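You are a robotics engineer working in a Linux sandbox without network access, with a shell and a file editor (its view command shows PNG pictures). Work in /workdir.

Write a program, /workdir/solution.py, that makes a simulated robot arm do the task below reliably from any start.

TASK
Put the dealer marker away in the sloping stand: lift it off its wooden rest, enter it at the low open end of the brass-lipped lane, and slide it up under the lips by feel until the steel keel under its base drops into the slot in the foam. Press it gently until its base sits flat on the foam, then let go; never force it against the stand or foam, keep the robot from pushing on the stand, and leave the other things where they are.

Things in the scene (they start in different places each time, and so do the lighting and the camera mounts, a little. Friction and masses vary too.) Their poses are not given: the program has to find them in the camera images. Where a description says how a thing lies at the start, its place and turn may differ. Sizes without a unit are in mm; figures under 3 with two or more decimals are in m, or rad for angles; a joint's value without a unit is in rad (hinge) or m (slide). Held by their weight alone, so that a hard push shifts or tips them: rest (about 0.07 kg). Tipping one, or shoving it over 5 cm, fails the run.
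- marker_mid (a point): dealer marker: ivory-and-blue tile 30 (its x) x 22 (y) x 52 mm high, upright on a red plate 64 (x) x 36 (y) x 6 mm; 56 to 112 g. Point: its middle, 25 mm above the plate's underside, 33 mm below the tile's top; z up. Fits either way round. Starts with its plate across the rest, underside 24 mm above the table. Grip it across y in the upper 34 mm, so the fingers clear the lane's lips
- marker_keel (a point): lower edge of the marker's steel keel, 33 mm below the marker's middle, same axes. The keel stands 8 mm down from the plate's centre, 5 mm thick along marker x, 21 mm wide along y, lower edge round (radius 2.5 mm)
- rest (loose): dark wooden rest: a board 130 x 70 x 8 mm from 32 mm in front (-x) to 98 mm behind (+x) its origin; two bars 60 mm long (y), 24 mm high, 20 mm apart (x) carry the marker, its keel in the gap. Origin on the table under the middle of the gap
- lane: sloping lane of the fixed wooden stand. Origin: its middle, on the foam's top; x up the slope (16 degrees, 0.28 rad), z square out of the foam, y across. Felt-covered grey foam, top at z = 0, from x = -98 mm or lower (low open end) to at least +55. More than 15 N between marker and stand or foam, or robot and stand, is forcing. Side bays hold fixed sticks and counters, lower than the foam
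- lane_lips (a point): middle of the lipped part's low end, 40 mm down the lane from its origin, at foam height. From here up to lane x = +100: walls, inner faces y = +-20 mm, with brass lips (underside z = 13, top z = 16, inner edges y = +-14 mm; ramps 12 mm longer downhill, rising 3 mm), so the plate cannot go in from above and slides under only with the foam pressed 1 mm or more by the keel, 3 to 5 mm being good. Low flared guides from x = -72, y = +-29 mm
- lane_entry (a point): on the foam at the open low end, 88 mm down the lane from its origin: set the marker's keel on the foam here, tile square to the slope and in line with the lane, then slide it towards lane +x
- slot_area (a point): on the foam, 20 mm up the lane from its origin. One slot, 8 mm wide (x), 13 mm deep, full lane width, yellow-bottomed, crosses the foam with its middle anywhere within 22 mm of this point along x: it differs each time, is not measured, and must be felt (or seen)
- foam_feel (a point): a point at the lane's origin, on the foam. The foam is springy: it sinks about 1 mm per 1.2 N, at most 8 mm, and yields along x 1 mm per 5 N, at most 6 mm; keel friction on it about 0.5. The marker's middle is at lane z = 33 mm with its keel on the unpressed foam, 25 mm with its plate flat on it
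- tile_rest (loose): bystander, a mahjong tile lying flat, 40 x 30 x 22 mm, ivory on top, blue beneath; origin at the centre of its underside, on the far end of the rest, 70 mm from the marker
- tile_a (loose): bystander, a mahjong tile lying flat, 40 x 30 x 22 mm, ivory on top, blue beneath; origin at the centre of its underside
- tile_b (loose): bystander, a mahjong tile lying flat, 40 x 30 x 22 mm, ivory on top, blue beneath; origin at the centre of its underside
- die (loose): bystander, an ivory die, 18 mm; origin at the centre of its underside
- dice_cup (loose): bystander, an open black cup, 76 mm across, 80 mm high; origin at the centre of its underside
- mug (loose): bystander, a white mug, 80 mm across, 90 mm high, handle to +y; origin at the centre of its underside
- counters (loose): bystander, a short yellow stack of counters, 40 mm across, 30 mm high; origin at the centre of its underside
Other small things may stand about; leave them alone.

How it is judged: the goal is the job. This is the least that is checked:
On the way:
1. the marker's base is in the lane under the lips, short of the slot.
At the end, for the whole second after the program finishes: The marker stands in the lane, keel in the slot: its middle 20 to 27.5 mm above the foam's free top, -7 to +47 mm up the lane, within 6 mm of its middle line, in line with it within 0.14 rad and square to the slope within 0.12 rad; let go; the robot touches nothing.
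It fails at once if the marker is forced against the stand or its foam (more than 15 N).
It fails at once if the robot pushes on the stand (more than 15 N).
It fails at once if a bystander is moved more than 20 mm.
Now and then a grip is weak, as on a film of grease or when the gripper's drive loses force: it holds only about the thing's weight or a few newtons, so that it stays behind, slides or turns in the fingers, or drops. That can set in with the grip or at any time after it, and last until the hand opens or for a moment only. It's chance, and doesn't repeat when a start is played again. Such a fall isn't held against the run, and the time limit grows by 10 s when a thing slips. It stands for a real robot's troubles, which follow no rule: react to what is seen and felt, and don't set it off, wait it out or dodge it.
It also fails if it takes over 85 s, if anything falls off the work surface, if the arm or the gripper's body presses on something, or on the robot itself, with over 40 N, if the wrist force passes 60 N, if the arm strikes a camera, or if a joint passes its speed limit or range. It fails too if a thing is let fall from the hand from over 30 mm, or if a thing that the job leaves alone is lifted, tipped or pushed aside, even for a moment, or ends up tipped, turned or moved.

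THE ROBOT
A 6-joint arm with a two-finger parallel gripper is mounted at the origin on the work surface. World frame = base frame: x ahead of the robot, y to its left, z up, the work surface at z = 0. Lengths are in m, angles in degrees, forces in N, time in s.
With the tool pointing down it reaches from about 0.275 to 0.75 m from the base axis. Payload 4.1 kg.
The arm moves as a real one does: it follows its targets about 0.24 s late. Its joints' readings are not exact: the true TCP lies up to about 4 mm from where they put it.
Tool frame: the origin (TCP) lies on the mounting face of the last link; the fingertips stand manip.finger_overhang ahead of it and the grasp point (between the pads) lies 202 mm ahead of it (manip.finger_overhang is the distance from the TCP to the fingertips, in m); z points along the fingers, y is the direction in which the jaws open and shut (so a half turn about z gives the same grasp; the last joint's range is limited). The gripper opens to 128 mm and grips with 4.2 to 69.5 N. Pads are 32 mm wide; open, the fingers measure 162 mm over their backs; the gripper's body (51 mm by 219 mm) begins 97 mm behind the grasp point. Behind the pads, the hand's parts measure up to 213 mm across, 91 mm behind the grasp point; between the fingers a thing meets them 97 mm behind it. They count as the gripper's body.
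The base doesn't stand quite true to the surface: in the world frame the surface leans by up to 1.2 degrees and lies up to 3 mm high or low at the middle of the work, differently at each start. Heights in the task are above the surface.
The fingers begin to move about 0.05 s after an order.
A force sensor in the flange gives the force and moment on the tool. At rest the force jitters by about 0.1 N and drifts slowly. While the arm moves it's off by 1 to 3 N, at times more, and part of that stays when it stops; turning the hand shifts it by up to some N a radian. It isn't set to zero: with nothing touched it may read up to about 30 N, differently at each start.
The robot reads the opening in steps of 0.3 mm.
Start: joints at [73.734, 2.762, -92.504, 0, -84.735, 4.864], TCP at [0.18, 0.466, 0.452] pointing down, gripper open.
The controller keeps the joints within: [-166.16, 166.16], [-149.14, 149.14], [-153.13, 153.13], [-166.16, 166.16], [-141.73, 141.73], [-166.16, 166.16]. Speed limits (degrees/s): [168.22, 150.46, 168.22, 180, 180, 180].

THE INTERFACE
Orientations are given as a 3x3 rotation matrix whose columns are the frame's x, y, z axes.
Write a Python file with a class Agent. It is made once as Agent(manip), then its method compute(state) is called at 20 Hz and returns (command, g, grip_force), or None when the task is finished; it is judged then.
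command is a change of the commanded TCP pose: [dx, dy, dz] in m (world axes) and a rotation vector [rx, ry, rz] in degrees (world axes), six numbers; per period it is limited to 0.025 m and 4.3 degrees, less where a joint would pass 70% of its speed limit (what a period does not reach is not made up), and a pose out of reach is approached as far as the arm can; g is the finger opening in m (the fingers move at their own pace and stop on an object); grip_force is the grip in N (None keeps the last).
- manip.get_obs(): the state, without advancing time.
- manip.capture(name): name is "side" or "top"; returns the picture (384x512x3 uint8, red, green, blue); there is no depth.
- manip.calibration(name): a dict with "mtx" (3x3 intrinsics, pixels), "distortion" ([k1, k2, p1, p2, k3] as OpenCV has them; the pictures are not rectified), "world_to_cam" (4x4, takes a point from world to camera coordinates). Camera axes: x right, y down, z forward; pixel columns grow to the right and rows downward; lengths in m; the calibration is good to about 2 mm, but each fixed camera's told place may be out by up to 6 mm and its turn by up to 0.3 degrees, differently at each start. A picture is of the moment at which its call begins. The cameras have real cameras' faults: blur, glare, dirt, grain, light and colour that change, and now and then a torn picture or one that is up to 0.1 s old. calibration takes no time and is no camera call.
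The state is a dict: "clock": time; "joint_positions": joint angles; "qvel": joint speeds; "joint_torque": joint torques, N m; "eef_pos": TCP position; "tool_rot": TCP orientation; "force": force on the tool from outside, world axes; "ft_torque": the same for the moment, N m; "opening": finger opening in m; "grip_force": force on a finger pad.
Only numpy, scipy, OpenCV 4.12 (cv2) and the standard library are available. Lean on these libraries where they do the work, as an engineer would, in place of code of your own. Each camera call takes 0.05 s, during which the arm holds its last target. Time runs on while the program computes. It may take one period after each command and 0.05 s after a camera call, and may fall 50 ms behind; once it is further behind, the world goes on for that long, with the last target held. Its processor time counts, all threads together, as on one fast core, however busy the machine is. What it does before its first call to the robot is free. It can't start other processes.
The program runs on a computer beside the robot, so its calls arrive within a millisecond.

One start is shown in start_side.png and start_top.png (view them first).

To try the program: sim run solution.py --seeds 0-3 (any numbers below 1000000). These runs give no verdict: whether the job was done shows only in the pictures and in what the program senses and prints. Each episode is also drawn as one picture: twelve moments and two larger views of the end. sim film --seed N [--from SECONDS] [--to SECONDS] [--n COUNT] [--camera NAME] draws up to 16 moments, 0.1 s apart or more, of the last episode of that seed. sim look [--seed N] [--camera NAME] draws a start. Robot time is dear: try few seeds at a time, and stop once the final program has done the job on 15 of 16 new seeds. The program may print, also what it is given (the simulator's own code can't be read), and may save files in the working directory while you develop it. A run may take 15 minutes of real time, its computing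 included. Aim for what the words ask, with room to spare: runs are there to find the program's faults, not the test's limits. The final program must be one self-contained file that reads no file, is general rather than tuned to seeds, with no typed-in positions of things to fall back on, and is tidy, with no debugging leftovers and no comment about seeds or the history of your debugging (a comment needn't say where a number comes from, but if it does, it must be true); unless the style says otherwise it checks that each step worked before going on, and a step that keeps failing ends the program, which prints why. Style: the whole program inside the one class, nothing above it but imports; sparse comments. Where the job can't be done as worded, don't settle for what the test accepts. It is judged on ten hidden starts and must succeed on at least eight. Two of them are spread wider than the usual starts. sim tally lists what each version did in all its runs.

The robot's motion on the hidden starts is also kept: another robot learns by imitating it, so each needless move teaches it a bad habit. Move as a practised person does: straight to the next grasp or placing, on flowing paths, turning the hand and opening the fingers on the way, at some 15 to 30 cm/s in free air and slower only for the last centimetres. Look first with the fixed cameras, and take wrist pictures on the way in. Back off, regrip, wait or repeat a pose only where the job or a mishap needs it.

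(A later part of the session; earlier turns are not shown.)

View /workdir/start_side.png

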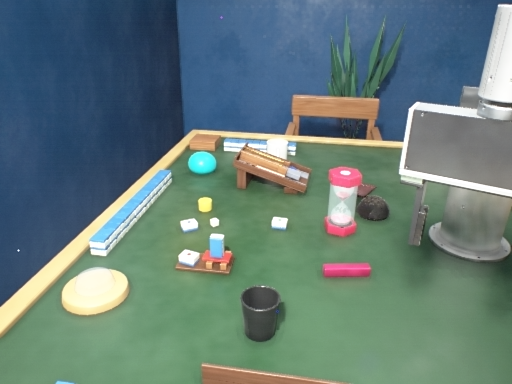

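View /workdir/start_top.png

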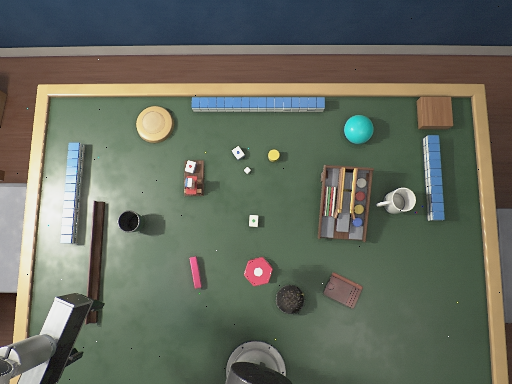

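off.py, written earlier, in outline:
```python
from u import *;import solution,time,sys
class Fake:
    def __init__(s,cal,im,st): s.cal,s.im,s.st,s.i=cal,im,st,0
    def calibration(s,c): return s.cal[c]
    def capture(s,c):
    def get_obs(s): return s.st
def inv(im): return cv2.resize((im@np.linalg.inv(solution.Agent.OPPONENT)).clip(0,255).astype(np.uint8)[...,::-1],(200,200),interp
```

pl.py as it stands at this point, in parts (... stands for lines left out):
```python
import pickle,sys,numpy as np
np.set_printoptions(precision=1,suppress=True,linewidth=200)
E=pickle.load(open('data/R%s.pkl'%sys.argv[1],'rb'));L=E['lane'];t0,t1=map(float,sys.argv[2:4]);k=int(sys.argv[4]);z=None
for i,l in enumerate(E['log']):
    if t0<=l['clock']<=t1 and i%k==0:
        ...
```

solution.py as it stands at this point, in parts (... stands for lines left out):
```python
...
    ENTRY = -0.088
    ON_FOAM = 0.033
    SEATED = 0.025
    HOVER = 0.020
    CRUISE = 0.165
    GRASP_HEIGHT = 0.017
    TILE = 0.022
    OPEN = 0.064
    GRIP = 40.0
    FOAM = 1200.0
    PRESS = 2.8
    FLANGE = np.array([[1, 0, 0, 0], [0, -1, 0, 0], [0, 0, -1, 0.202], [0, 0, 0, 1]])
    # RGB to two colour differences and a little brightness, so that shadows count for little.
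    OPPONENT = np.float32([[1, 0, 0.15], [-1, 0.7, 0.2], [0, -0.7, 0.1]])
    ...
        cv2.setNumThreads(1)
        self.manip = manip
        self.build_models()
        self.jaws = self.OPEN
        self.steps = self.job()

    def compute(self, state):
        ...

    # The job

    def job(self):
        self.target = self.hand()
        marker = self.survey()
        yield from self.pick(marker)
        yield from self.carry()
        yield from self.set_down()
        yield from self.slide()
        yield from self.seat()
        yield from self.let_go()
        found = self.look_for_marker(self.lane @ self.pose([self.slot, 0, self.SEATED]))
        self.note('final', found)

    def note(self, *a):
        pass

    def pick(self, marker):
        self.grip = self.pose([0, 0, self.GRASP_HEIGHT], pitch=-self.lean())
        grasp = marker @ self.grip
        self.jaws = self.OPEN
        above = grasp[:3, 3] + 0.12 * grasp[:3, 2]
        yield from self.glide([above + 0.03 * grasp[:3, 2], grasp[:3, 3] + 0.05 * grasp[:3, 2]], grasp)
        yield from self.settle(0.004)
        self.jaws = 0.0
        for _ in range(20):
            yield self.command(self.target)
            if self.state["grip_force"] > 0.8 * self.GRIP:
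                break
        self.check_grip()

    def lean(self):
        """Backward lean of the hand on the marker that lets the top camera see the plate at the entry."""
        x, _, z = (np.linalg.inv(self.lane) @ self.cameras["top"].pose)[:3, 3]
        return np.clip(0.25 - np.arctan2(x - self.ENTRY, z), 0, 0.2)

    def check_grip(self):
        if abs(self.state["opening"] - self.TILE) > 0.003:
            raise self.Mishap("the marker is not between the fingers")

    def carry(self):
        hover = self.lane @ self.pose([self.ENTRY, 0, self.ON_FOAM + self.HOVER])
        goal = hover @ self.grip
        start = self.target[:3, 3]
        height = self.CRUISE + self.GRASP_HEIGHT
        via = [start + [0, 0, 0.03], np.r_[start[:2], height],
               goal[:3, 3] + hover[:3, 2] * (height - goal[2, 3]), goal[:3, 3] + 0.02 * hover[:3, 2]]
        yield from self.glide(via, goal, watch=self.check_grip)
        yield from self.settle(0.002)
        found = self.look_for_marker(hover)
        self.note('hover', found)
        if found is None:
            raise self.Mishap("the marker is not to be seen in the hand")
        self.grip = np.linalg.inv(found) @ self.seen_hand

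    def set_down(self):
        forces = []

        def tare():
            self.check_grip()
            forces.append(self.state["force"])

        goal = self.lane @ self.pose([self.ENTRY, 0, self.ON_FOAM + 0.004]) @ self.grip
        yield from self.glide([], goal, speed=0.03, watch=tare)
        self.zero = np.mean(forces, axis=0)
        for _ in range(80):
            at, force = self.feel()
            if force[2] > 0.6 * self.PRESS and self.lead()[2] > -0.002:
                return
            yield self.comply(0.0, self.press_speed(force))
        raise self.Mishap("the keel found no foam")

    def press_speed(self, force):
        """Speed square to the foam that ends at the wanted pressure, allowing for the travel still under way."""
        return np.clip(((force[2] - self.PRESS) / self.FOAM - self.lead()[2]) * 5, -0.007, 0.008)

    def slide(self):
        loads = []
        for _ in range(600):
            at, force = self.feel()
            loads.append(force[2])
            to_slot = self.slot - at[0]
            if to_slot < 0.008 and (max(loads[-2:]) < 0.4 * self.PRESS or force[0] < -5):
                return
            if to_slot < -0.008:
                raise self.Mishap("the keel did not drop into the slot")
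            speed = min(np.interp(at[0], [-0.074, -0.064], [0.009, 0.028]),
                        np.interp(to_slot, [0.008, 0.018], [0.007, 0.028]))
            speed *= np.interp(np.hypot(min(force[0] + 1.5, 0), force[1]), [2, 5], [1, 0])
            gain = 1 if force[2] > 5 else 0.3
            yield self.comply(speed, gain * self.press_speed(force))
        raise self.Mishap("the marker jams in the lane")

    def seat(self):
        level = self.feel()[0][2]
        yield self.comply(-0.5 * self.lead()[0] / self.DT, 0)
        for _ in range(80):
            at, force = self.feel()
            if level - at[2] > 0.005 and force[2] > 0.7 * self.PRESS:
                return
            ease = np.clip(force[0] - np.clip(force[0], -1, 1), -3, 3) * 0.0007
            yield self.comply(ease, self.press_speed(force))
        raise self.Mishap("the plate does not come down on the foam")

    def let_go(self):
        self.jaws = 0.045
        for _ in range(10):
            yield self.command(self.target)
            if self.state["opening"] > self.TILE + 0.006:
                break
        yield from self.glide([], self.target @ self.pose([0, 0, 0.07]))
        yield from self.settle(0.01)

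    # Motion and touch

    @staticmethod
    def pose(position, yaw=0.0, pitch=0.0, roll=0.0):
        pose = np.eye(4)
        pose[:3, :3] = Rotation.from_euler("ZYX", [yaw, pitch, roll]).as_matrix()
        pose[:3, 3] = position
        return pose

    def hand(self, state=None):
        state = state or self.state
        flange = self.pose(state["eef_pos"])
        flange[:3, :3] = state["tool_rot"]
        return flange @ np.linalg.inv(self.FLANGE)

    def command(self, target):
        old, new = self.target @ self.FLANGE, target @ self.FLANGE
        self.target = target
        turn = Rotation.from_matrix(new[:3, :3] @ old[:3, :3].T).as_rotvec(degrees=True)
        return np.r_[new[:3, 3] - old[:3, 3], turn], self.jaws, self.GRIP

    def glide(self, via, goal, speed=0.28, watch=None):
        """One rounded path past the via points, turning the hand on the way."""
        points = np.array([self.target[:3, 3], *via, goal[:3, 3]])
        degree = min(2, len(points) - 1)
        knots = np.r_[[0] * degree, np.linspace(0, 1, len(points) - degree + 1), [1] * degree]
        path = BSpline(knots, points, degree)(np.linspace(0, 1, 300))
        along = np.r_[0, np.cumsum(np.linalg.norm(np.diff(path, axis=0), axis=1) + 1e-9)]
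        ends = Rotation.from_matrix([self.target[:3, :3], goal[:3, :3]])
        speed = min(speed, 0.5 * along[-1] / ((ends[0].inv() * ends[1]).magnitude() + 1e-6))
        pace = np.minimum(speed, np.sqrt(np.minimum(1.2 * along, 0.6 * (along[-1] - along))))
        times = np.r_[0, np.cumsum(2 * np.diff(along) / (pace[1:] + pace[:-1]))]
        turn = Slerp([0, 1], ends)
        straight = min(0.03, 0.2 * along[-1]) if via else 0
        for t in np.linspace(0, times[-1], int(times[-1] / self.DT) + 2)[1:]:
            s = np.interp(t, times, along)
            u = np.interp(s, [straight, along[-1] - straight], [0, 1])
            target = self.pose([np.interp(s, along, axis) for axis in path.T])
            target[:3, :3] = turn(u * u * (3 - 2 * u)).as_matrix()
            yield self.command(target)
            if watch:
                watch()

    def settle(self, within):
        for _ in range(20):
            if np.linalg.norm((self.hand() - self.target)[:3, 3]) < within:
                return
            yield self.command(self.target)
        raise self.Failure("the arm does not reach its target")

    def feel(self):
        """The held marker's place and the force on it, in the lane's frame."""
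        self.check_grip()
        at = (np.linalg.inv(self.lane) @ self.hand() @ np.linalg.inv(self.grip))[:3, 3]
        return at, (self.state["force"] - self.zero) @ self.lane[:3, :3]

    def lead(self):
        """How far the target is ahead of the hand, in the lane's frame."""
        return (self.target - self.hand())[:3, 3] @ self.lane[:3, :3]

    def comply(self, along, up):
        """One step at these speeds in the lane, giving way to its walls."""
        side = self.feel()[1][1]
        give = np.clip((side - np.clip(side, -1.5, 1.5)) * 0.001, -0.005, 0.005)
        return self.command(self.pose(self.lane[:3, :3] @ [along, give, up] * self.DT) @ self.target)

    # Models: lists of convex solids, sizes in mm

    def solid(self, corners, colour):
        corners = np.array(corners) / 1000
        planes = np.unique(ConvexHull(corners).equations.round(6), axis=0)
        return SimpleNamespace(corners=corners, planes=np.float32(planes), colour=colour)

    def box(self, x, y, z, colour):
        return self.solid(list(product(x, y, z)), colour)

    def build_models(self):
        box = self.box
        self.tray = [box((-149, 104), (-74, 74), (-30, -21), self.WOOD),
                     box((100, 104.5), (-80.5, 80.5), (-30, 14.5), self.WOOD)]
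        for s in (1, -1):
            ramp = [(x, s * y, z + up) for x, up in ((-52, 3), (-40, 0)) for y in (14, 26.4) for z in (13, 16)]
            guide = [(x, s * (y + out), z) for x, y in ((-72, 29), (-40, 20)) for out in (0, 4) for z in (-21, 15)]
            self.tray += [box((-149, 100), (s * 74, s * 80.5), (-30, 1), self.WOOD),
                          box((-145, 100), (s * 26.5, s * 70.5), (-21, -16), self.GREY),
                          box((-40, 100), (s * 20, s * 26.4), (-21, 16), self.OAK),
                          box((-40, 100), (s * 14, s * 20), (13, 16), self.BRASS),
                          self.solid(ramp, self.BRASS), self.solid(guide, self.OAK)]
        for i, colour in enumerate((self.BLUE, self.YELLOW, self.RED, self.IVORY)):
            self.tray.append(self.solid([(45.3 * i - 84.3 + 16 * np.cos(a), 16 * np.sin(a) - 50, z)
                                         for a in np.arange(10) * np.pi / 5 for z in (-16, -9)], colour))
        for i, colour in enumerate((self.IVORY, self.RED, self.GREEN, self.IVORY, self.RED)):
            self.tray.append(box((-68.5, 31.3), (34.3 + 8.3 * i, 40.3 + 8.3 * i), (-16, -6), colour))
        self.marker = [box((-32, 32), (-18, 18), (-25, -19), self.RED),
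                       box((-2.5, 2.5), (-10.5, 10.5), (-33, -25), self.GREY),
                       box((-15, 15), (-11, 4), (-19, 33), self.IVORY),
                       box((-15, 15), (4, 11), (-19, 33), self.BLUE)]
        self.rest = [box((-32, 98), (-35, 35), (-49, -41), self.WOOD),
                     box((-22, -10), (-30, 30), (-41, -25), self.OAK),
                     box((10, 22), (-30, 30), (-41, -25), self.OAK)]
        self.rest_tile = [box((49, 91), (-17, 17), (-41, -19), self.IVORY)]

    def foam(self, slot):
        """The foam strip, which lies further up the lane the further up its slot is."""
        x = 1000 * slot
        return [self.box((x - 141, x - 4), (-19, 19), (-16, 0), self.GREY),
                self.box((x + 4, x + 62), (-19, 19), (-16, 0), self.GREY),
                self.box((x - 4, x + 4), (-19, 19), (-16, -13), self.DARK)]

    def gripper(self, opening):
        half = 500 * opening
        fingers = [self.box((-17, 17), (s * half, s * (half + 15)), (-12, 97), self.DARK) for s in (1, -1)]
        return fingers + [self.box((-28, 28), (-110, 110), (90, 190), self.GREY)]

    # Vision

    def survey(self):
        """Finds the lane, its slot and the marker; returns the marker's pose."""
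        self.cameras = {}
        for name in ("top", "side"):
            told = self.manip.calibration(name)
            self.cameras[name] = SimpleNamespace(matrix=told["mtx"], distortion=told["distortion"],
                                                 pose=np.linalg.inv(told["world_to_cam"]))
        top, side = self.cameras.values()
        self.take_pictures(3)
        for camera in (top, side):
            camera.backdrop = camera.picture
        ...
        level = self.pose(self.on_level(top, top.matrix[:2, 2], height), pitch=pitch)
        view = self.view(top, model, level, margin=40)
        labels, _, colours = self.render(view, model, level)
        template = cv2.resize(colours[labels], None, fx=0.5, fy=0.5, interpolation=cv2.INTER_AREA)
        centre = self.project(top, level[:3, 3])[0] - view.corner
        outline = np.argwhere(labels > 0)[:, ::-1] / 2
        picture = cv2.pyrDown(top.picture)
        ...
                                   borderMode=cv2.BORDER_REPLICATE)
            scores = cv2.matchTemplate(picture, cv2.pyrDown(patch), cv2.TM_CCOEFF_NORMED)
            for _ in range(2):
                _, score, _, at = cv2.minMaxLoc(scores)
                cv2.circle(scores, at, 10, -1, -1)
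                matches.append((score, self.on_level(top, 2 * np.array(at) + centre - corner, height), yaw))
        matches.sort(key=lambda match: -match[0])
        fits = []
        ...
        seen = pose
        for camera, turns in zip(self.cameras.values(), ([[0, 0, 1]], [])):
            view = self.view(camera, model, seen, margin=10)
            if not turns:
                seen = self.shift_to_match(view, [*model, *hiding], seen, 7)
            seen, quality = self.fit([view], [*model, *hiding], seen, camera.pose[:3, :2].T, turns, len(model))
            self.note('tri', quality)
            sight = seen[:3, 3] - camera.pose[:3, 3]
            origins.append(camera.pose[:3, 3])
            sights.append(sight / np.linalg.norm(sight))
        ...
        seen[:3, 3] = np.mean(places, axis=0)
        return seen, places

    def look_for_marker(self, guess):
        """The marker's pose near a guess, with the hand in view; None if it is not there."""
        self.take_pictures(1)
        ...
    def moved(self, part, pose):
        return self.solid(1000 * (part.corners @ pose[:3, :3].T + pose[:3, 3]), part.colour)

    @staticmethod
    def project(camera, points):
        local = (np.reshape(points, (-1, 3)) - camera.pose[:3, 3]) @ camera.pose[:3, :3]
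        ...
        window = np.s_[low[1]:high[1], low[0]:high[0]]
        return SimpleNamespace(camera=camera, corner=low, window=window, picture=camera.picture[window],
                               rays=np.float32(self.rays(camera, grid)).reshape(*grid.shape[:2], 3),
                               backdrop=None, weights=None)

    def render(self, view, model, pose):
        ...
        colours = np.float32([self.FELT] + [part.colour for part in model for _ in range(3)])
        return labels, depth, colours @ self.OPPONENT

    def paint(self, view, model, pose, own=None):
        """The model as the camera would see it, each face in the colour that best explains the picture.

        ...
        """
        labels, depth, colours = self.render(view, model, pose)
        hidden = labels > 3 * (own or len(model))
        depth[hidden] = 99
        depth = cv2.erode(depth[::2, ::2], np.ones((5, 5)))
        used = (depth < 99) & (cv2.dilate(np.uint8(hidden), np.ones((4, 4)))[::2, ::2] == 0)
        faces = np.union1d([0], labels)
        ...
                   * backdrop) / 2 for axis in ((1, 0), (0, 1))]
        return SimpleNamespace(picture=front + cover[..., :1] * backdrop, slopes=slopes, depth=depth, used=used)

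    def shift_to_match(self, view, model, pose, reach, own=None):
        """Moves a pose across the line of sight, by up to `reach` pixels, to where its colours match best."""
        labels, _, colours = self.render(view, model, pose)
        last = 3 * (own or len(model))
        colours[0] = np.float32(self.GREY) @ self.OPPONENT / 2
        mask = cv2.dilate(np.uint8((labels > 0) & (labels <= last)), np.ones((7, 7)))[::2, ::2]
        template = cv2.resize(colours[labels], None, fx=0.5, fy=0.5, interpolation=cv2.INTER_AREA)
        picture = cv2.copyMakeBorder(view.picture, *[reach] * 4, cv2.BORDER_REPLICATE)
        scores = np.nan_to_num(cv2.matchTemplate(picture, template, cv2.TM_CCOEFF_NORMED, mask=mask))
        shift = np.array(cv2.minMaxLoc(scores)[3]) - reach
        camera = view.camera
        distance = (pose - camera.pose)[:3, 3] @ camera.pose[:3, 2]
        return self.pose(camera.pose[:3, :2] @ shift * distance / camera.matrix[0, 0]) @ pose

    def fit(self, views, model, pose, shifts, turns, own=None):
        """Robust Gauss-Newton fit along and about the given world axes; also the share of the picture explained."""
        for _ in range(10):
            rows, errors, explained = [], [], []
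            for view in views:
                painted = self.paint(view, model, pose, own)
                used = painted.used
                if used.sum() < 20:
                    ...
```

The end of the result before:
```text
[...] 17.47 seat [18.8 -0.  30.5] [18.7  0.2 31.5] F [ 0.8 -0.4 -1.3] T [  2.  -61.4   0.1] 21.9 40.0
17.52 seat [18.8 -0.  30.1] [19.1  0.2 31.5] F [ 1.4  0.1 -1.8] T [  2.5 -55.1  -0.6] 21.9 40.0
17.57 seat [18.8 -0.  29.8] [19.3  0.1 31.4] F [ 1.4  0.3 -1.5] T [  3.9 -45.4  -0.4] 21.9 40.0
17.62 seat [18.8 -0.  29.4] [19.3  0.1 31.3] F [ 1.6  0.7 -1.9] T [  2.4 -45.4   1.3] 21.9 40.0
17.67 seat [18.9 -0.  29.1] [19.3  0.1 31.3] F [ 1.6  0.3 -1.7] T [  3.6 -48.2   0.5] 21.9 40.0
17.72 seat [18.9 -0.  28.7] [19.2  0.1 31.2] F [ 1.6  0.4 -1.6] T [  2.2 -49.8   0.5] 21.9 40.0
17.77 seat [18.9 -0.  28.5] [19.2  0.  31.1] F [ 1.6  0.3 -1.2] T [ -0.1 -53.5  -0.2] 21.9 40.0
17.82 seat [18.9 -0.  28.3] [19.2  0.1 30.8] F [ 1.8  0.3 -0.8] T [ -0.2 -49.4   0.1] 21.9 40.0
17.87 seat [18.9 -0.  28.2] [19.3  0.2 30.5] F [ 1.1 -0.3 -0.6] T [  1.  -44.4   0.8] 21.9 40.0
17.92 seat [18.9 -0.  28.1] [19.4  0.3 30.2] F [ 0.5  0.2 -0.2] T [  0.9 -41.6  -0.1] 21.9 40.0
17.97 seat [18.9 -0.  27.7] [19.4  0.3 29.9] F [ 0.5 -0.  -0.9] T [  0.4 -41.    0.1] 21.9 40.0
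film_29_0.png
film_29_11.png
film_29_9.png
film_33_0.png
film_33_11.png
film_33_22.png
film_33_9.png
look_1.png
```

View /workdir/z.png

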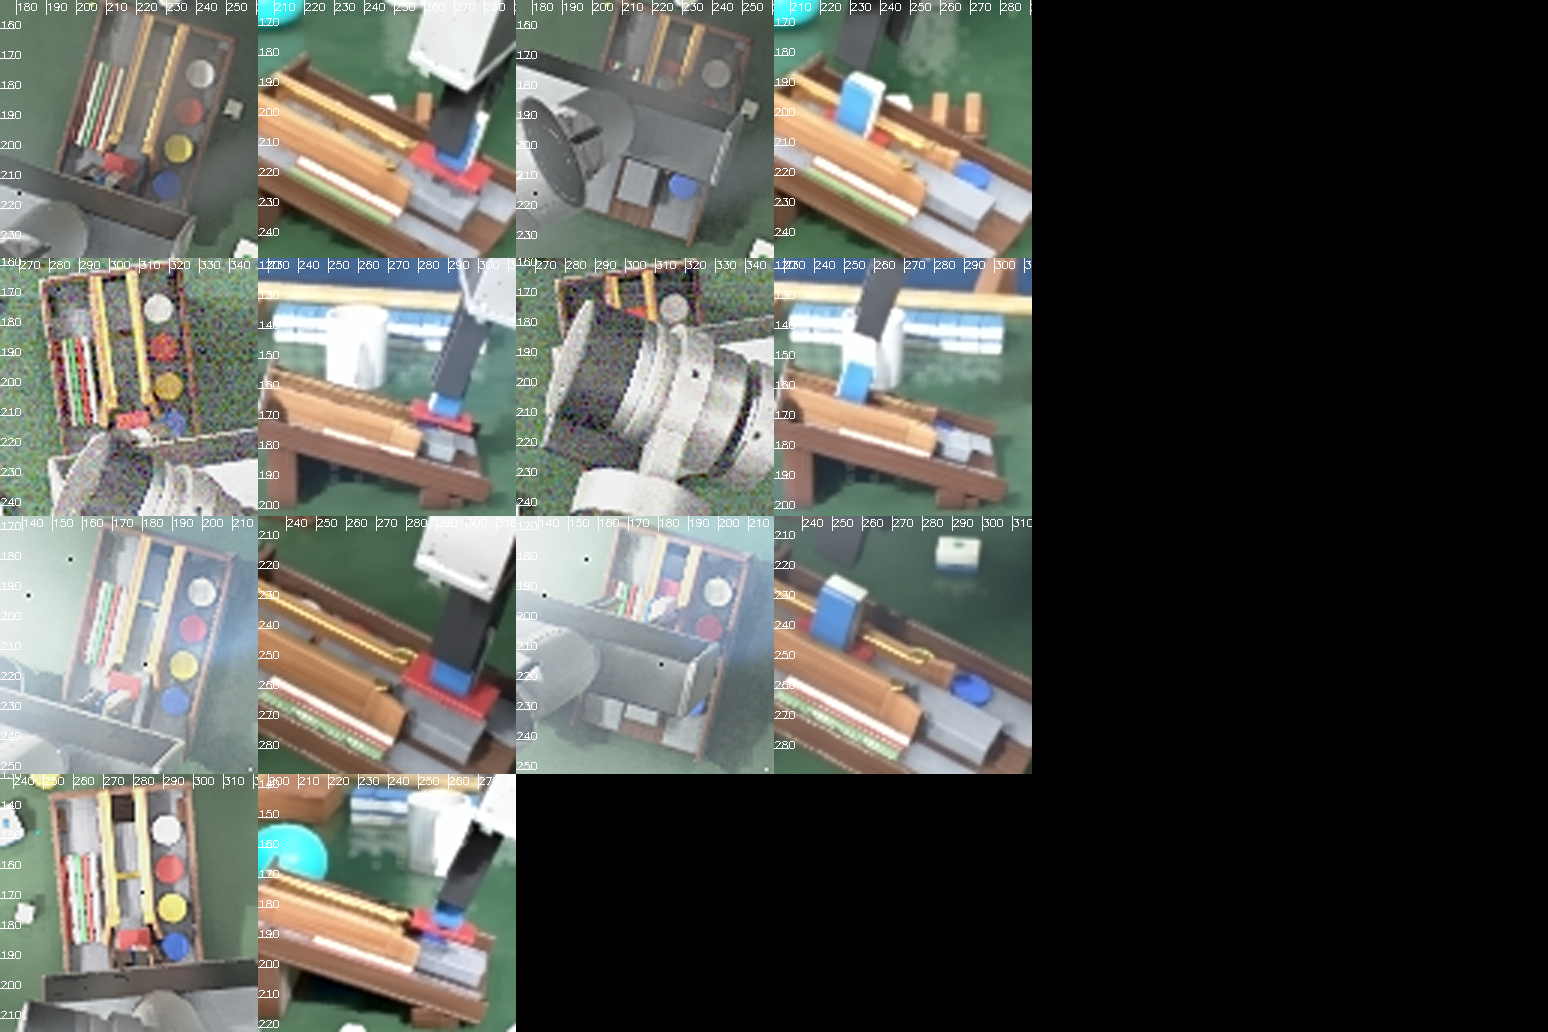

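```bash
cd /workdir; python3 pl.py 11 10.5 19.3 4; python3 - <<'E'
s=open('solution.py').read()
a=s.index("    # The job");b=s.index("    # Motion and touch")
s=s[:a]+'''    # The job

    def job(self):
        self.target = self.hand()
        marker = self.survey()
        for _ in range(self.TRIES):
            try:
                yield from self.pick(marker)
                if self.in_lane:
                    yield from self.square_up()
                else:
                    yield from self.carry(marker)
                    yield from self.set_down()
                yield from self.slide_home()
            except self.Mishap as why:
                print("Regripping:", why)
                self.note('mishap', why)
                yield from self.make_safe(marker)
            yield from self.let_go()
            marker = yield from self.find_again(marker)
            self.note('found', marker)
            place, pitch = self.lane_place(marker)
            if self.in_lane and place[0] > -0.008 and place[2] < self.SEATED + 0.0035 and abs(pitch) < 0.1:
                return
        raise self.Failure(f"the marker is not in its slot after {self.TRIES} grips")

    def note(self, *a):
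        pass

    def pick(self, marker):
        self.grip = self.pose([0, self.off_centre, self.GRASP_HEIGHT], pitch=-self.lean())
        grasp = marker @ self.grip
        distance = np.linalg.norm((grasp - self.target)[:3, 3])
        self.jaws, self.squeeze = self.OPEN, self.LIGHT_GRIP
        via = [grasp[:3, 3] + grasp[:3, 2] * min(0.17, distance * share) for share in (0.7, 0.25)]
        via[1] = (grasp[:3, 3] + 2 * via[0]) / 3 - (via[0] - grasp[:3, 3]) / 3
        yield from self.glide(via, grasp)
        yield from self.settle(0.003)
        # A light grip first lets the marker line up with the pads without being pressed onto its support.
        self.jaws = 0.0
        for self.squeeze in (self.LIGHT_GRIP, self.GRIP):
            for _ in range(14):
                yield self.command(self.target)
                if self.state["grip_force"] > 0.8 * self.squeeze:
                    break
        self.check_held()
        if self.weak():
            raise self.Mishap("the fingers close too weakly")

    def lean(self):
        """Backward lean of the hand on the marker that lets the top camera see the plate at the entry."""
        x, _, z = (np.linalg.inv(self.lane) @ self.cameras["top"].pose)[:3, 3]
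        return np.clip(0.27 - np.arctan2(x - self.ENTRY, z), 0, 0.2)

    def held(self):
        return abs(self.state["opening"] - self.TILE) < 0.003

    def weak(self):
        return self.state["grip_force"] < 0.7 * self.GRIP

    def check_held(self):
        if not self.held():
            raise self.Mishap("the marker is not between the fingers")

    def carry(self, start):
        """Brings the marker over the entry and measures there how it sits in the hand."""

        def watch():
            self.check_held()
            if self.weak() and np.linalg.norm((self.held_pose() - start)[:2, 3]) < 0.02:
                raise self.Mishap("the grip weakens on lifting")

        hover = self.lane @ self.pose([self.ENTRY, 0, self.ON_FOAM + self.HOVER])
        yield from self.glide(self.arch(hover @ self.grip, hover[:3, 2]), hover @ self.grip, watch=watch)
        for _ in range(2):
            yield from self.settle(0.002)
            self.check_held()
            self.take_pictures(1)
            hand = self.hand(self.manip.get_obs())
            marker = self.find_in_hand(hand)
            self.note('hover', marker)
            if marker is None:
                continue
            self.grip = np.linalg.inv(marker) @ hand
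            if self.grip[2, 3] > self.GRASP_HEIGHT + 0.016:
                raise self.Mishap("the marker has slid to the fingertips")
            if abs(self.lane_place(marker)[1]) < 0.01:
                return
            yield from self.glide([], hover @ self.grip, watch=self.check_held)
        raise self.Mishap("the marker does not sit square in the hand")

    def arch(self, goal, approach):
        """Via points up to cruising height, across, and down to the goal along `approach`."""
        start = self.target[:3, 3]
        height = min(self.CRUISE, max(start[2], goal[2, 3]) + np.linalg.norm((goal[:3, 3] - start)[:2]))
        return [np.r_[start[:2], max(height, start[2])], goal[:3, 3] + approach * max(height - goal[2, 3], 0.03)]

    def set_down(self):
        forces = []

        def tare():
            self.check_held()
            forces.append(self.state["force"])

        goal = self.lane @ self.pose([self.ENTRY, 0, self.ON_FOAM + 0.0035]) @ self.grip
        yield from self.glide([], goal, speed=0.04, watch=tare)
        self.zero = np.mean(forces, axis=0)
        self.in_lane = True
        for _ in range(80):
            at, force = self.feel()
            if self.weak() and at[2] < self.ON_FOAM + 0.001:
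                raise self.Mishap("the grip has weakened")
            if force[2] > 0.6 * self.PRESS and at[2] < self.ON_FOAM + 0.003:
                return
            if at[2] < self.ON_FOAM - 0.005:
                break
            yield self.comply(0.0, self.press_speed(force))
        raise self.Mishap("the keel does not press on the foam")

    def square_up(self):
        """Turns a marker that was gripped in the lane about its keel until it is square to the slope."""
        keel = (np.linalg.inv(self.lane) @ self.target @ np.linalg.inv(self.grip) @ [0, 0, -self.ON_FOAM, 1])[:3]
        goal = self.lane @ self.pose(keel + [0, 0, self.ON_FOAM]) @ self.grip
        yield from self.glide([], goal, speed=0.02, watch=self.feel)
        for _ in range(20):
            force = self.feel()[1]
            if force[2] > 0.6 * self.PRESS:
                return
            yield self.comply(0.0, self.press_speed(force))

    def press_speed(self, force):
        """Speed square to the foam that ends at the wanted pressure, allowing for the travel still under way."""
        return np.clip(6 * ((force[2] - self.PRESS) / self.FOAM - self.lead()[2]), -0.008, 0.008)

    def slide_home(self):
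        for _ in range(2):
            yield from self.slide()
            if (yield from self.seat()):
                return
        raise self.Mishap("the plate does not come down onto the foam")

    def slide(self):
        """Slides up the lane, keel pressed into the foam, until the foam's push and drag fall away."""
        start = self.feel()[0]
        loads, drags = [], []
        for _ in range(400):
            at, force = self.feel()
            loads.append(force[2])
            drags.append(self.state["ft_torque"] @ self.lane[:3, 1])
            if self.weak():
                raise self.Mishap("the grip has weakened")
            if at[0] > -0.009 and len(loads) > 6:
                unloaded = np.mean(loads[-2:]) < 0.4 * self.PRESS
                released = drags[-1] < np.median(drags[-12:]) - 0.25
                if unloaded or released or (force[0] < -5 and abs(at[0] - self.slot) < 0.008):
                    yield self.comply((0.0022 - self.lead()[0]) / self.DT, 0.0)
                    return
            if at[2] < start[2] - 0.0025 - 0.025 * (at[0] - start[0]):
                raise self.Mishap("the marker gives way in the fingers")
            if force[0] < -5.5 or at[0] > 0.05:
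                break
            ahead = at[0] + self.lead()[0]
            speed = min(np.interp(ahead, [-0.072, -0.064], [0.012, 0.03]),
                        np.interp(self.slot - ahead, [0.004, 0.012], [0.008, 0.03]))
            speed *= np.interp(np.hypot(min(force[0] + 1.5, 0), force[1]), [2, 5], [1, 0.2])
            yield self.comply(speed, 0.3 * self.press_speed(force))
        raise self.Mishap("the marker does not slide into the slot")

    def seat(self):
        """Presses down until the foam pushes back; true if the keel has sunk into the slot by then."""
        level = self.feel()[0][2]
        loads = []
        for _ in range(60):
            at, force = self.feel()
            loads.append(force[2])
            if len(loads) > 5 and np.mean(loads[-2:]) > 0.75 * self.PRESS:
                return level - at[2] > 0.004
            if level - at[2] > 0.011:
                break
            ease = np.clip(force[0] - np.clip(force[0], -0.8, 0.8), -3, 3) * 0.0007
            yield self.comply(ease, self.press_speed(force))
        raise self.Mishap("the marker gives way in the fingers")

    def make_safe(self, start):
        """Brings a marker that is still held to where it can stand alone."""
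        if self.in_lane:
            yield self.command(self.pose(-self.lane[:3, :3] @ (self.lead() * [1, 0, 1])) @ self.target)
            # With its nose under the ramps it cannot tip over backwards.
            for _ in range(50):
                at = self.lane_place(self.held_pose())[0]
                force = (self.state["force"] - self.zero) @ self.lane[:3, :3]
                if not self.held() or at[0] + self.lead()[0] > -0.074 or np.linalg.norm(force) > 6:
                    break
                up = np.clip(3 * ((force[2] - 0.3) / self.FOAM - self.lead()[2]), 0, 0.008)
                yield self.command(self.pose(self.lane[:3, :3] @ [0.012, 0, up] * self.DT) @ self.target)
            yield from self.settle(0.002)
        elif self.held() and np.linalg.norm((self.target - start @ self.grip)[:3, 3]) > 0.001:
            goal = start @ self.grip
            above = self.pose([0, 0, 0.018]) @ goal
            yield from self.glide(self.arch(above, start[:3, 2]), above, speed=0.18)
            yield from self.settle(0.002)
            zero = self.state["force"]
            while self.target[2, 3] > goal[2, 3] and (self.state["force"] - zero)[2] < 2.5 and self.held():
                yield self.command(self.pose([0, 0, -0.015 * self.DT]) @ self.target)
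            yield from self.settle(0.004)

    def let_go(self):
        place = self.lane_place(self.target)[0]
        self.jaws = 0.046 if self.in_lane else self.OPEN
        for _ in range(10):
            yield self.command(self.target)
            if self.state["opening"] > self.TILE + 0.006:
                break
        if self.in_lane:
            self.off_centre = place[1]
            goal = self.lane @ self.pose(place + [0, 0, 0.06], pitch=-self.lean())
        else:
            goal = self.pose([0, 0, np.clip(0.14 - self.target[2, 3], 0, 0.07)]) @ self.target
        self.left_at = self.target @ np.linalg.inv(self.grip)
        yield from self.glide([], goal)
        yield from self.settle(0.004)

    def find_again(self, start):
        """Looks for the marker where it was left, and failing that all over the table."""
        self.take_pictures(1)
        if self.in_lane:
            self.zero = self.manip.get_obs()["force"] - [0, 0, self.WEIGHT]
            marker = self.find_from_side(self.left_at, self.near_wall)
        else:
            marker = self.find_from_side(start, [])
        if marker is not None:
            return marker
        yield self.command(self.target)
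        raise self.Failure("the marker is lost")

'''+s[b:]
s=s.replace('''        via = [grasp[:3, 3] + grasp[:3, 2] * min(0.17, distance * share) for share in (0.7, 0.25)]
        via[1] = (grasp[:3, 3] + 2 * via[0]) / 3 - (via[0] - grasp[:3, 3]) / 3
        yield from self.glide(via, grasp)
''','''        approach = min(0.17, 0.8 * distance) * marker[:3, 2]
        yield from self.glide([grasp[:3, 3] + approach, grasp[:3, 3] + approach / 4], grasp)
''')
s=s.replace("HOVER = 0.020\n    CRUISE = 0.165","HOVER = 0.023\n    CRUISE = 0.185").replace("    GRIP = 40.0\n","    GRIP = 40.0\n    LIGHT_GRIP = 8.0\n    WEIGHT = 0.8\n").replace("    DT = 0.05\n","    DT = 0.05\n    TRIES = 5\n")
s=s.replace("        self.jaws = self.OPEN\n        self.steps","        self.jaws, self.squeeze = self.OPEN, self.LIGHT_GRIP\n        self.in_lane = False\n        self.off_centre = 0.0\n        self.steps")
s=s.replace("self.jaws, self.GRIP\n","self.jaws, self.squeeze\n")
s=s.replace("speed = min(speed, 0.5 * along[-1] / ((ends","speed = min(speed, 0.7 * along[-1] / ((ends")
a=s.index("    def feel(self)");b=s.index("    def lead(self)")
s=s[:a]+'''    def held_pose(self):
        return self.hand() @ np.linalg.inv(self.grip)

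    def lane_place(self, pose):
        """Position in the lane's frame, and pitch against the slope (nose down is positive)."""
        local = np.linalg.inv(self.lane) @ pose
        return local[:3, 3], np.arctan2(local[0, 2], local[2, 2])

    def feel(self):
        """The held marker's place and the force on it, in the lane's frame."""
        self.check_held()
        force = (self.state["force"] - self.zero) @ self.lane[:3, :3]
        if np.linalg.norm(force) > 8.5:
            raise self.Mishap("the marker meets something hard")
        return self.lane_place(self.held_pose())[0], force

'''+s[b:]
# vision
s=s.replace("        self.marker = [box","        self.near_wall = self.tray[4:8]\n        self.marker = [box")
s=s.replace('''            if not turns:
                seen = self.shift_to_match(view, [*model, *hiding], seen, 7)
            seen, quality = self.fit([view], [*model, *hiding], seen, camera.pose[:3, :2].T, turns, len(model))
''','''            if not turns:
                seen, _ = self.shift_to_match(view, [*model, *hiding], seen)
            view.screen = self.render(view, hiding, seen)[1]
            seen, quality = self.fit([view], model, seen, camera.pose[:3, :2].T, turns)
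''')
a=s.index("    def look_for_marker");b=s.index("    @staticmethod\n    def project")
s=s[:a]+'''    def find_in_hand(self, hand):
        """The held marker's pose, from both cameras; None if it is not to be seen."""
        guess = hand @ np.linalg.inv(self.grip)
        gripper = self.gripper(self.grip)
        views = [self.view(camera, self.marker, guess, margin=12) for camera in self.cameras.values()]
        rows, offsets, scores = [], [], []
        for view in views:
            match, score = self.shift_to_match(view, self.marker, guess, gripper)
            rows.append(view.camera.pose[:3, :2].T)
            offsets.append(rows[-1] @ (match - guess)[:3, 3])
            scores.append(score)
            view.screen = self.render(view, gripper, match)[1]
            view.backdrop = view.camera.backdrop[view.window]
        self.note('near', np.round(scores, 2)*100, np.array(offsets).ravel() * 1e3)
        guess = self.pose(np.linalg.lstsq(np.vstack(rows), np.concatenate(offsets), rcond=None)[0]) @ guess
        marker = self.fit_with_pitch(views, guess, np.eye(3))
        self.dbg = views, self.marker, marker
        return marker if scores[1] > 0.4 else None

    def find_from_side(self, guess, wall):
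        """The pose of a marker that stands near a guess, and in the same upright plane; None if it is not there."""
        view = self.view(self.cameras["side"], self.marker, guess, margin=12)
        if wall:
            guess = self.lane @ self.pose(self.lane_place(guess)[0] * [1, 0, 1])
            view.backdrop = view.camera.backdrop[view.window]
        view.screen = self.render(view, wall, self.lane)[1]
        best = max((self.shift_to_match(view, self.marker, guess @ self.pose([0, 0, 0], pitch=pitch))
                    for pitch in (-0.2, 0, 0.2)), key=lambda match: match[1])
        match, score = best
        sight = match[:3, 3] - view.camera.pose[:3, 3]
        match[:3, 3] -= sight * ((match - guess)[:3, 3] @ guess[:3, 1]) / (sight @ guess[:3, 1])
        match[:3, :3] = guess[:3, :3]
        marker = self.fit_with_pitch([view], match, guess[:3, [0, 2]].T)
        self.note('near', round(score * 100))
        self.dbg = [view], self.marker, marker
        return marker if score > 0.4 else None

    def fit_with_pitch(self, views, guess, shifts):
        """Fits the marker; it counts as pitched against the guess only if it clearly is."""
        pitched, _ = self.fit(views, self.marker, guess, shifts, [guess[:3, 1]])
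        self.note('near', 'pitch', round(np.degrees(np.arcsin(pitched[:3, 2] @ guess[:3, 0])), 1))
        if abs(pitched[:3, 2] @ guess[:3, 0]) > 0.05:
            return self.fit(views, self.marker, pitched, shifts, [guess[:3, 1]])[0]
        pitched[:3, :3] = guess[:3, :3]
        return self.fit(views, self.marker, pitched, shifts, [])[0]

'''+s[b:]
a=s.index("    def gripper(");b=s.index("    # Vision")
s=s[:a]+'''    def gripper(self, pose):
        """The hand at a pose, closed on the tile."""
        boxes = [((-17, 17), (11, 26), (-12, 97)), ((-17, 17), (-26, -11), (-12, 97)),
                 ((-28, 28), (-110, 110), (90, 190))]
        return [self.solid(list(product(*box)) @ pose[:3, :3].T + 1000 * pose[:3, 3], self.DARK) for box in boxes]

'''+s[b:]
s=s.replace("backdrop=None, weights=None)","screen=np.full(grid.shape[:2], 99), backdrop=None, weights=None)")
a=s.index("    def paint(");b=s.index("        depth[hidden] = 99")
s=s[:a]+'''    def paint(self, view, model, pose):
        """The model as the camera would see it, each face in the colour that best explains the picture."""
        labels, depth, colours = self.render(view, model, pose)
        hidden = view.screen < depth
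'''+s[b:]
s=s.replace("        depth[hidden] = 99\n","        depth[hidden] = 99\n")
a=s.index("    def shift_to_match(");b=s.index("        template = cv2.resize(colours[labels], None, fx=0.5, fy=0.5, interpolation=cv2.INTER_AREA)\n        picture = cv2.copyM")
s=s[:a]+'''    def shift_to_match(self, view, model, pose, extras=(), reach=8):
        """Moves a pose across the line of sight to where the model's colours match best; also that match's score."""
        labels, depth, colours = self.render(view, [*model, *extras], pose)
        colours[0] = np.float32(self.GREY) @ self.OPPONENT / 2
        own = (labels > 0) & (labels <= 3 * len(model))
        mask = (cv2.dilate(np.uint8(own), np.ones((7, 7))) * np.uint8(view.screen >= depth))[::2, ::2]
        if not mask.any():
            return pose.copy(), 0.0
'''+s[b:]
s=s.replace("        shift = np.array(cv2.minMaxLoc(scores)[3]) - reach\n","        _, score, _, at = cv2.minMaxLoc(scores)\n        shift = np.array(at) - reach\n").replace("camera.matrix[0, 0]) @ pose\n","camera.matrix[0, 0]) @ pose, score\n")
s=s.replace("turns, own=None):","turns):").replace("self.paint(view, model, pose, own)","self.paint(view, model, pose)")
open('solution.py','w').write(s)
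E
cat > off2.py <<'E'
from off import *
rows=[]
for n in sys.argv[1:]:
    E=pickle.load(open('data/R%s.pkl'%n,'rb'));a=solution.Agent(Fake(E['cal'],None,None));cur=[0]
    def tp(k):
        for c,cam in a.cameras.items(): cam.picture=E['pics'][cur[0]][1][c].astype(np.float32)
    a.take_pictures=tp;m=a.survey();a.note=lambda *x:x[0]=='near' and print(*x[1:],end='; ');row=[]
    for k in range(1,len(E['pics'])):
        cur[0]=k;tp(1);st=a.state=E['pics'][k][0];l=[l for l in E['log'] if l['clock']<st['clock']-.01]
        print(n,l[-1]['tag'],end=' ')
        if 'carry' in l[-1]['tag']: a.grip=l[-1]['grip'];r=a.find_in_hand(a.hand())
        else:
            l=[q for q in l if q['tag']=='let_go'][-1];g=l['target']@np.linalg.inv(l['grip']);print('left',a.lane_place(g)[0]*1e3,end=' ')
            r=a.find_from_side(g,a.near_wall) if abs(a.lane_place(g)[0][1])<.02 else a.find_from_side(m,[])
        print(a.lane_place(a.dbg[2])[0]*1e3,'%.1f'%np.degrees(a.lane_place(a.dbg[2])[1]))
        for v in a.dbg[0]:
            p=a.paint(v,a.marker,a.dbg[2]);row+=[inv(v.picture),inv(p.picture*np.where(p.used,1,.4)[...,None])]
    row=row[:8];rows.append(np.hstack(row+[row[0]*0]*(8-len(row))))
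    cur[0]=1;tp(1);print('  neg:',end='');a.find_from_side(a.lane@a.pose([a.slot+.01,0,.025]),a.near_wall);a.find_from_side(m,[]);cur[0]=0;tp(1);a.find_from_side(a.lane@a.pose([-.06,0,.033]),a.near_wall);print(' pos rest:',end='');r=a.find_from_side(m,[]);print((a.dbg[2]-m)[:3,3]*1e3)
cv2.imwrite('z.png',np.vstack(rows))
E
OMP_NUM_THREADS=1 python3 off2.py 0 9 11 22
```

View /workdir/z.png

```text
10.67 set_down [-88.    0.   34.7] [-87.4   0.3  36.8] F [ 0.4 -0.1 -0.6] T [0. 0. 0.] 21.9 40.0
10.87 set_down [-88.    0.   33.5] [-87.5   0.2  35.7] F [ 0.4 -0.2 -0.6] T [1.1 0.4 0.9] 21.9 40.0
11.07 set_down [-88.    0.   32.6] [-87.4   0.2  34.6] F [ 0.5 -0.5 -0.1] T [ 2.5 -0.7 -0.5] 21.9 40.0
11.27 set_down [-88.   -0.   31.5] [-87.5   0.2  33.6] F [ 0.9 -0.3 -0.8] T [ 1.9  0.5 -1.4] 21.9 40.0
11.47 set_down [-88.   -0.   30.7] [-87.4   0.3  32.6] F [ 0.4 -0.3 -0.3] T [-0.3  3.2 -0.8] 21.9 40.0
11.67 set_down [-88.    0.   30.2] [-87.4   0.3  31.8] F [ 0.4 -0.1  0.4] T [-1.   3.5  0.6] 21.9 40.0
11.87 slide [-87.6  -0.   30.2] [-87.4   0.3  31.2] F [ 0.2 -0.3  1.8] T [-3.   3.3  0.1] 21.9 40.0
12.07 slide [-85.8  -0.   30.2] [-87.3   0.1  30.9] F [-0.1  0.6  1.9] T [ 8.6 13.8  0.4] 21.9 40.0
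12.27 slide [-84.   -0.   30.2] [-85.9  -0.1  30.7] F [-0.2 -0.2  2.1] T [-0.5 20.8 -0.6] 21.9 40.0
12.47 slide [-82.2  -0.   30.1] [-83.7   0.4  30.9] F [-0.2  0.1  1.4] T [-0.5 15.3  1. ] 21.9 40.0
12.67 slide [-80.4  -0.   29.9] [-82.1   0.3  30.8] F [-1.4 -0.3  0.3] T [ 2.6 18.8  1. ] 21.9 40.0
12.87 slide [-78.6  -0.   29.8] [-80.4   0.3  30.7] F [-0.7  0.2  1.6] T [ 2.3 19.1  1.7] 21.9 40.0
13.07 slide [-76.8  -0.   29.8] [-78.7   0.2  30.5] F [-1.4  0.5  2.1] T [ 2.5 21.1  1.3] 21.9 40.0
13.27 slide [-75.   -0.   29.9] [-76.9   0.2  30.5] F [-1.2 -0.2  2.3] T [ 3.6 20.6  0.9] 21.9 40.0
13.47 slide [-73.2  -0.   29.8] [-75.1   0.2  30.5] F [-1.2  0.6  1.8] T [ 1.8 21.6  1.1] 21.9 40.0
13.67 slide [-71.3  -0.   29.8] [-73.3   0.2  30.5] F [-1.  -0.4  1.8] T [ 2.6 22.2 -0.7] 21.9 40.0
13.87 slide [-68.8  -0.   29.8] [-71.4   0.2  30.5] F [-1.6  0.1  1.8] T [ 2.3 21.7  0.5] 21.9 40.0
14.07 slide [-65.5  -0.   29.8] [-69.1   0.2  30.5] F [-1.1 -0.1  2.9] T [ 3.3 26.  -0.2] 21.9 40.0
14.27 slide [-61.1  -0.   29.9] [-66.1   0.2  30.5] F [-0.9  0.7  2.3] T [ 2.2 24.9  1.8] 21.9 40.0
14.47 slide [-55.7  -0.   30. ] [-62.2   0.2  30.6] F [-1.8 -0.1  2.8] T [ 1.7 27.7  1.4] 21.9 40.0
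14.67 slide [-50.1  -0.   30.1] [-57.1   0.2  30.6] F [-1.3  0.2  3.3] T [ 2.9 30.5 -0.6] 21.9 40.0
14.87 slide [-44.5  -0.   30.2] [-51.6   0.2  30.7] F [-1.8  1.4  2.6] T [ 3.1 31.6  1.1] 21.9 40.0
15.07 slide [-38.9  -0.   30.3] [-46.    0.2  30.8] F [-1.4  0.5  2.6] T [ 2.1 31.   0.7] 21.9 40.0
15.27 slide [-33.3  -0.   30.4] [-40.4   0.2  30.9] F [-1.3  0.2  2.5] T [ 1.6 31.1 -1.6] 21.9 40.0
15.47 slide [-27.7  -0.   30.4] [-34.9   0.2  31. ] F [-1.7 -0.5  1.9] T [ 4.2 31.6 -0. ] 21.9 40.0
15.67 slide [-22.1  -0.   30.4] [-29.3   0.2  31.1] F [-0.8  0.5  2.6] T [ 2.2 32.   0.4] 21.9 40.0
15.87 slide [-16.5  -0.   30.6] [-23.7   0.2  31.1] F [-0.9 -0.5  2.6] T [ 3.  31.5  0.8] 21.9 40.0
16.07 slide [-10.9  -0.   30.6] [-18.    0.2  31.2] F [-0.8  0.1  2.4] T [ 2.9 31.4  0.4] 21.9 40.0
16.27 slide [-5.3 -0.  30.6] [-12.4   0.2  31.3] F [-0.9 -0.5  1.4] T [ 2.  31.2 -0.7] 21.9 40.0
16.47 slide [ 0.3 -0.  30.7] [-6.9  0.2 31.3] F [-2.5  0.   2.4] T [ 1.8 32.9  0.1] 21.9 40.0
16.67 slide [ 5.9 -0.  30.7] [-1.3  0.2 31.3] F [-1.7  0.2  2.5] T [ 2.6 32.4 -1.7] 21.9 40.0
16.87 slide [11.5 -0.  30.9] [ 4.3  0.2 31.4] F [-1.1  1.   2.8] T [ 2.1 31.4  2. ] 21.9 40.0
17.07 slide [16.3 -0.  30.9] [10.   0.2 31.5] F [-1.7 -0.8  2.2] T [ 3.  30.7 -0. ] 21.9 40.0
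17.27 slide [18.9 -0.  30.9] [15.1  0.3 31.6] F [-2.  -0.2  1.7] T [ 3.1 27.9  0.7] 21.9 40.0
17.47 seat [18.8 -0.  30.5] [18.7  0.2 31.5] F [ 0.8 -0.4 -1.3] T [  2.8 -29.8  -0.5] 21.9 40.0
17.67 seat [18.9 -0.  29.1] [19.3  0.1 31.3] F [ 1.6  0.3 -1.7] T [  4.4 -16.6  -0.1] 21.9 40.0
17.87 seat [18.9 -0.  28.2] [19.3  0.2 30.5] F [ 1.1 -0.3 -0.6] T [  1.8 -12.8   0.2] 21.9 40.0
18.07 seat [18.9 -0.  27. ] [19.4  0.3 29.3] F [ 1.  -0.1 -1.4] T [  1.7 -10.    0.5] 21.9 40.0
18.27 seat [18.9 -0.  25.9] [19.3  0.4 28.2] F [ 1.2 -0.1 -1. ] T [  2.  -15.   -0.3] 21.9 40.0
18.47 seat [18.9 -0.  24.9] [19.3  0.3 27. ] F [ 0.2 -0.2 -0.8] T [  0.9 -12.8   0.7] 21.9 40.0
18.67 seat [18.9 -0.  24.1] [19.4  0.2 25.9] F [ 0.6  0.3 -0.2] T [ 1.8 -8.3  0.9] 21.9 40.0
18.87 seat [18.9 -0.  24.1] [19.5  0.3 25.2] F [0.2 0.5 1.7] T [-2.3 -2.8  0.4] 21.9 40.0
19.07 let_go [18.9 -0.  24.1] [19.5  0.3 24.9] F [-0.2  0.3  2. ] T [-2.7 -0.8  0.8] 21.9 40.0
19.27 let_go.glide [18.9 -0.  27. ] [19.5  0.2 24.8] F [0.4 0.6 0.2] T [ 1.  -4.9 -0.2] 41.5 0.0
0 set_down.glide 
Traceback (most recent call last):
  File "/workdir/off2.py", line 13, in <module>
    l=[q for q in l if q['tag']=='let_go'][-1];g=l['target']@np.linalg.inv(l['grip']);print('left',a.lane_place(g)[0]*1e3,end=' ')
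      ~~~~~~~~~~~~~~~~~~~~~~~~~~~~~~~~~~~~^^^^
IndexError: list index out of range
```

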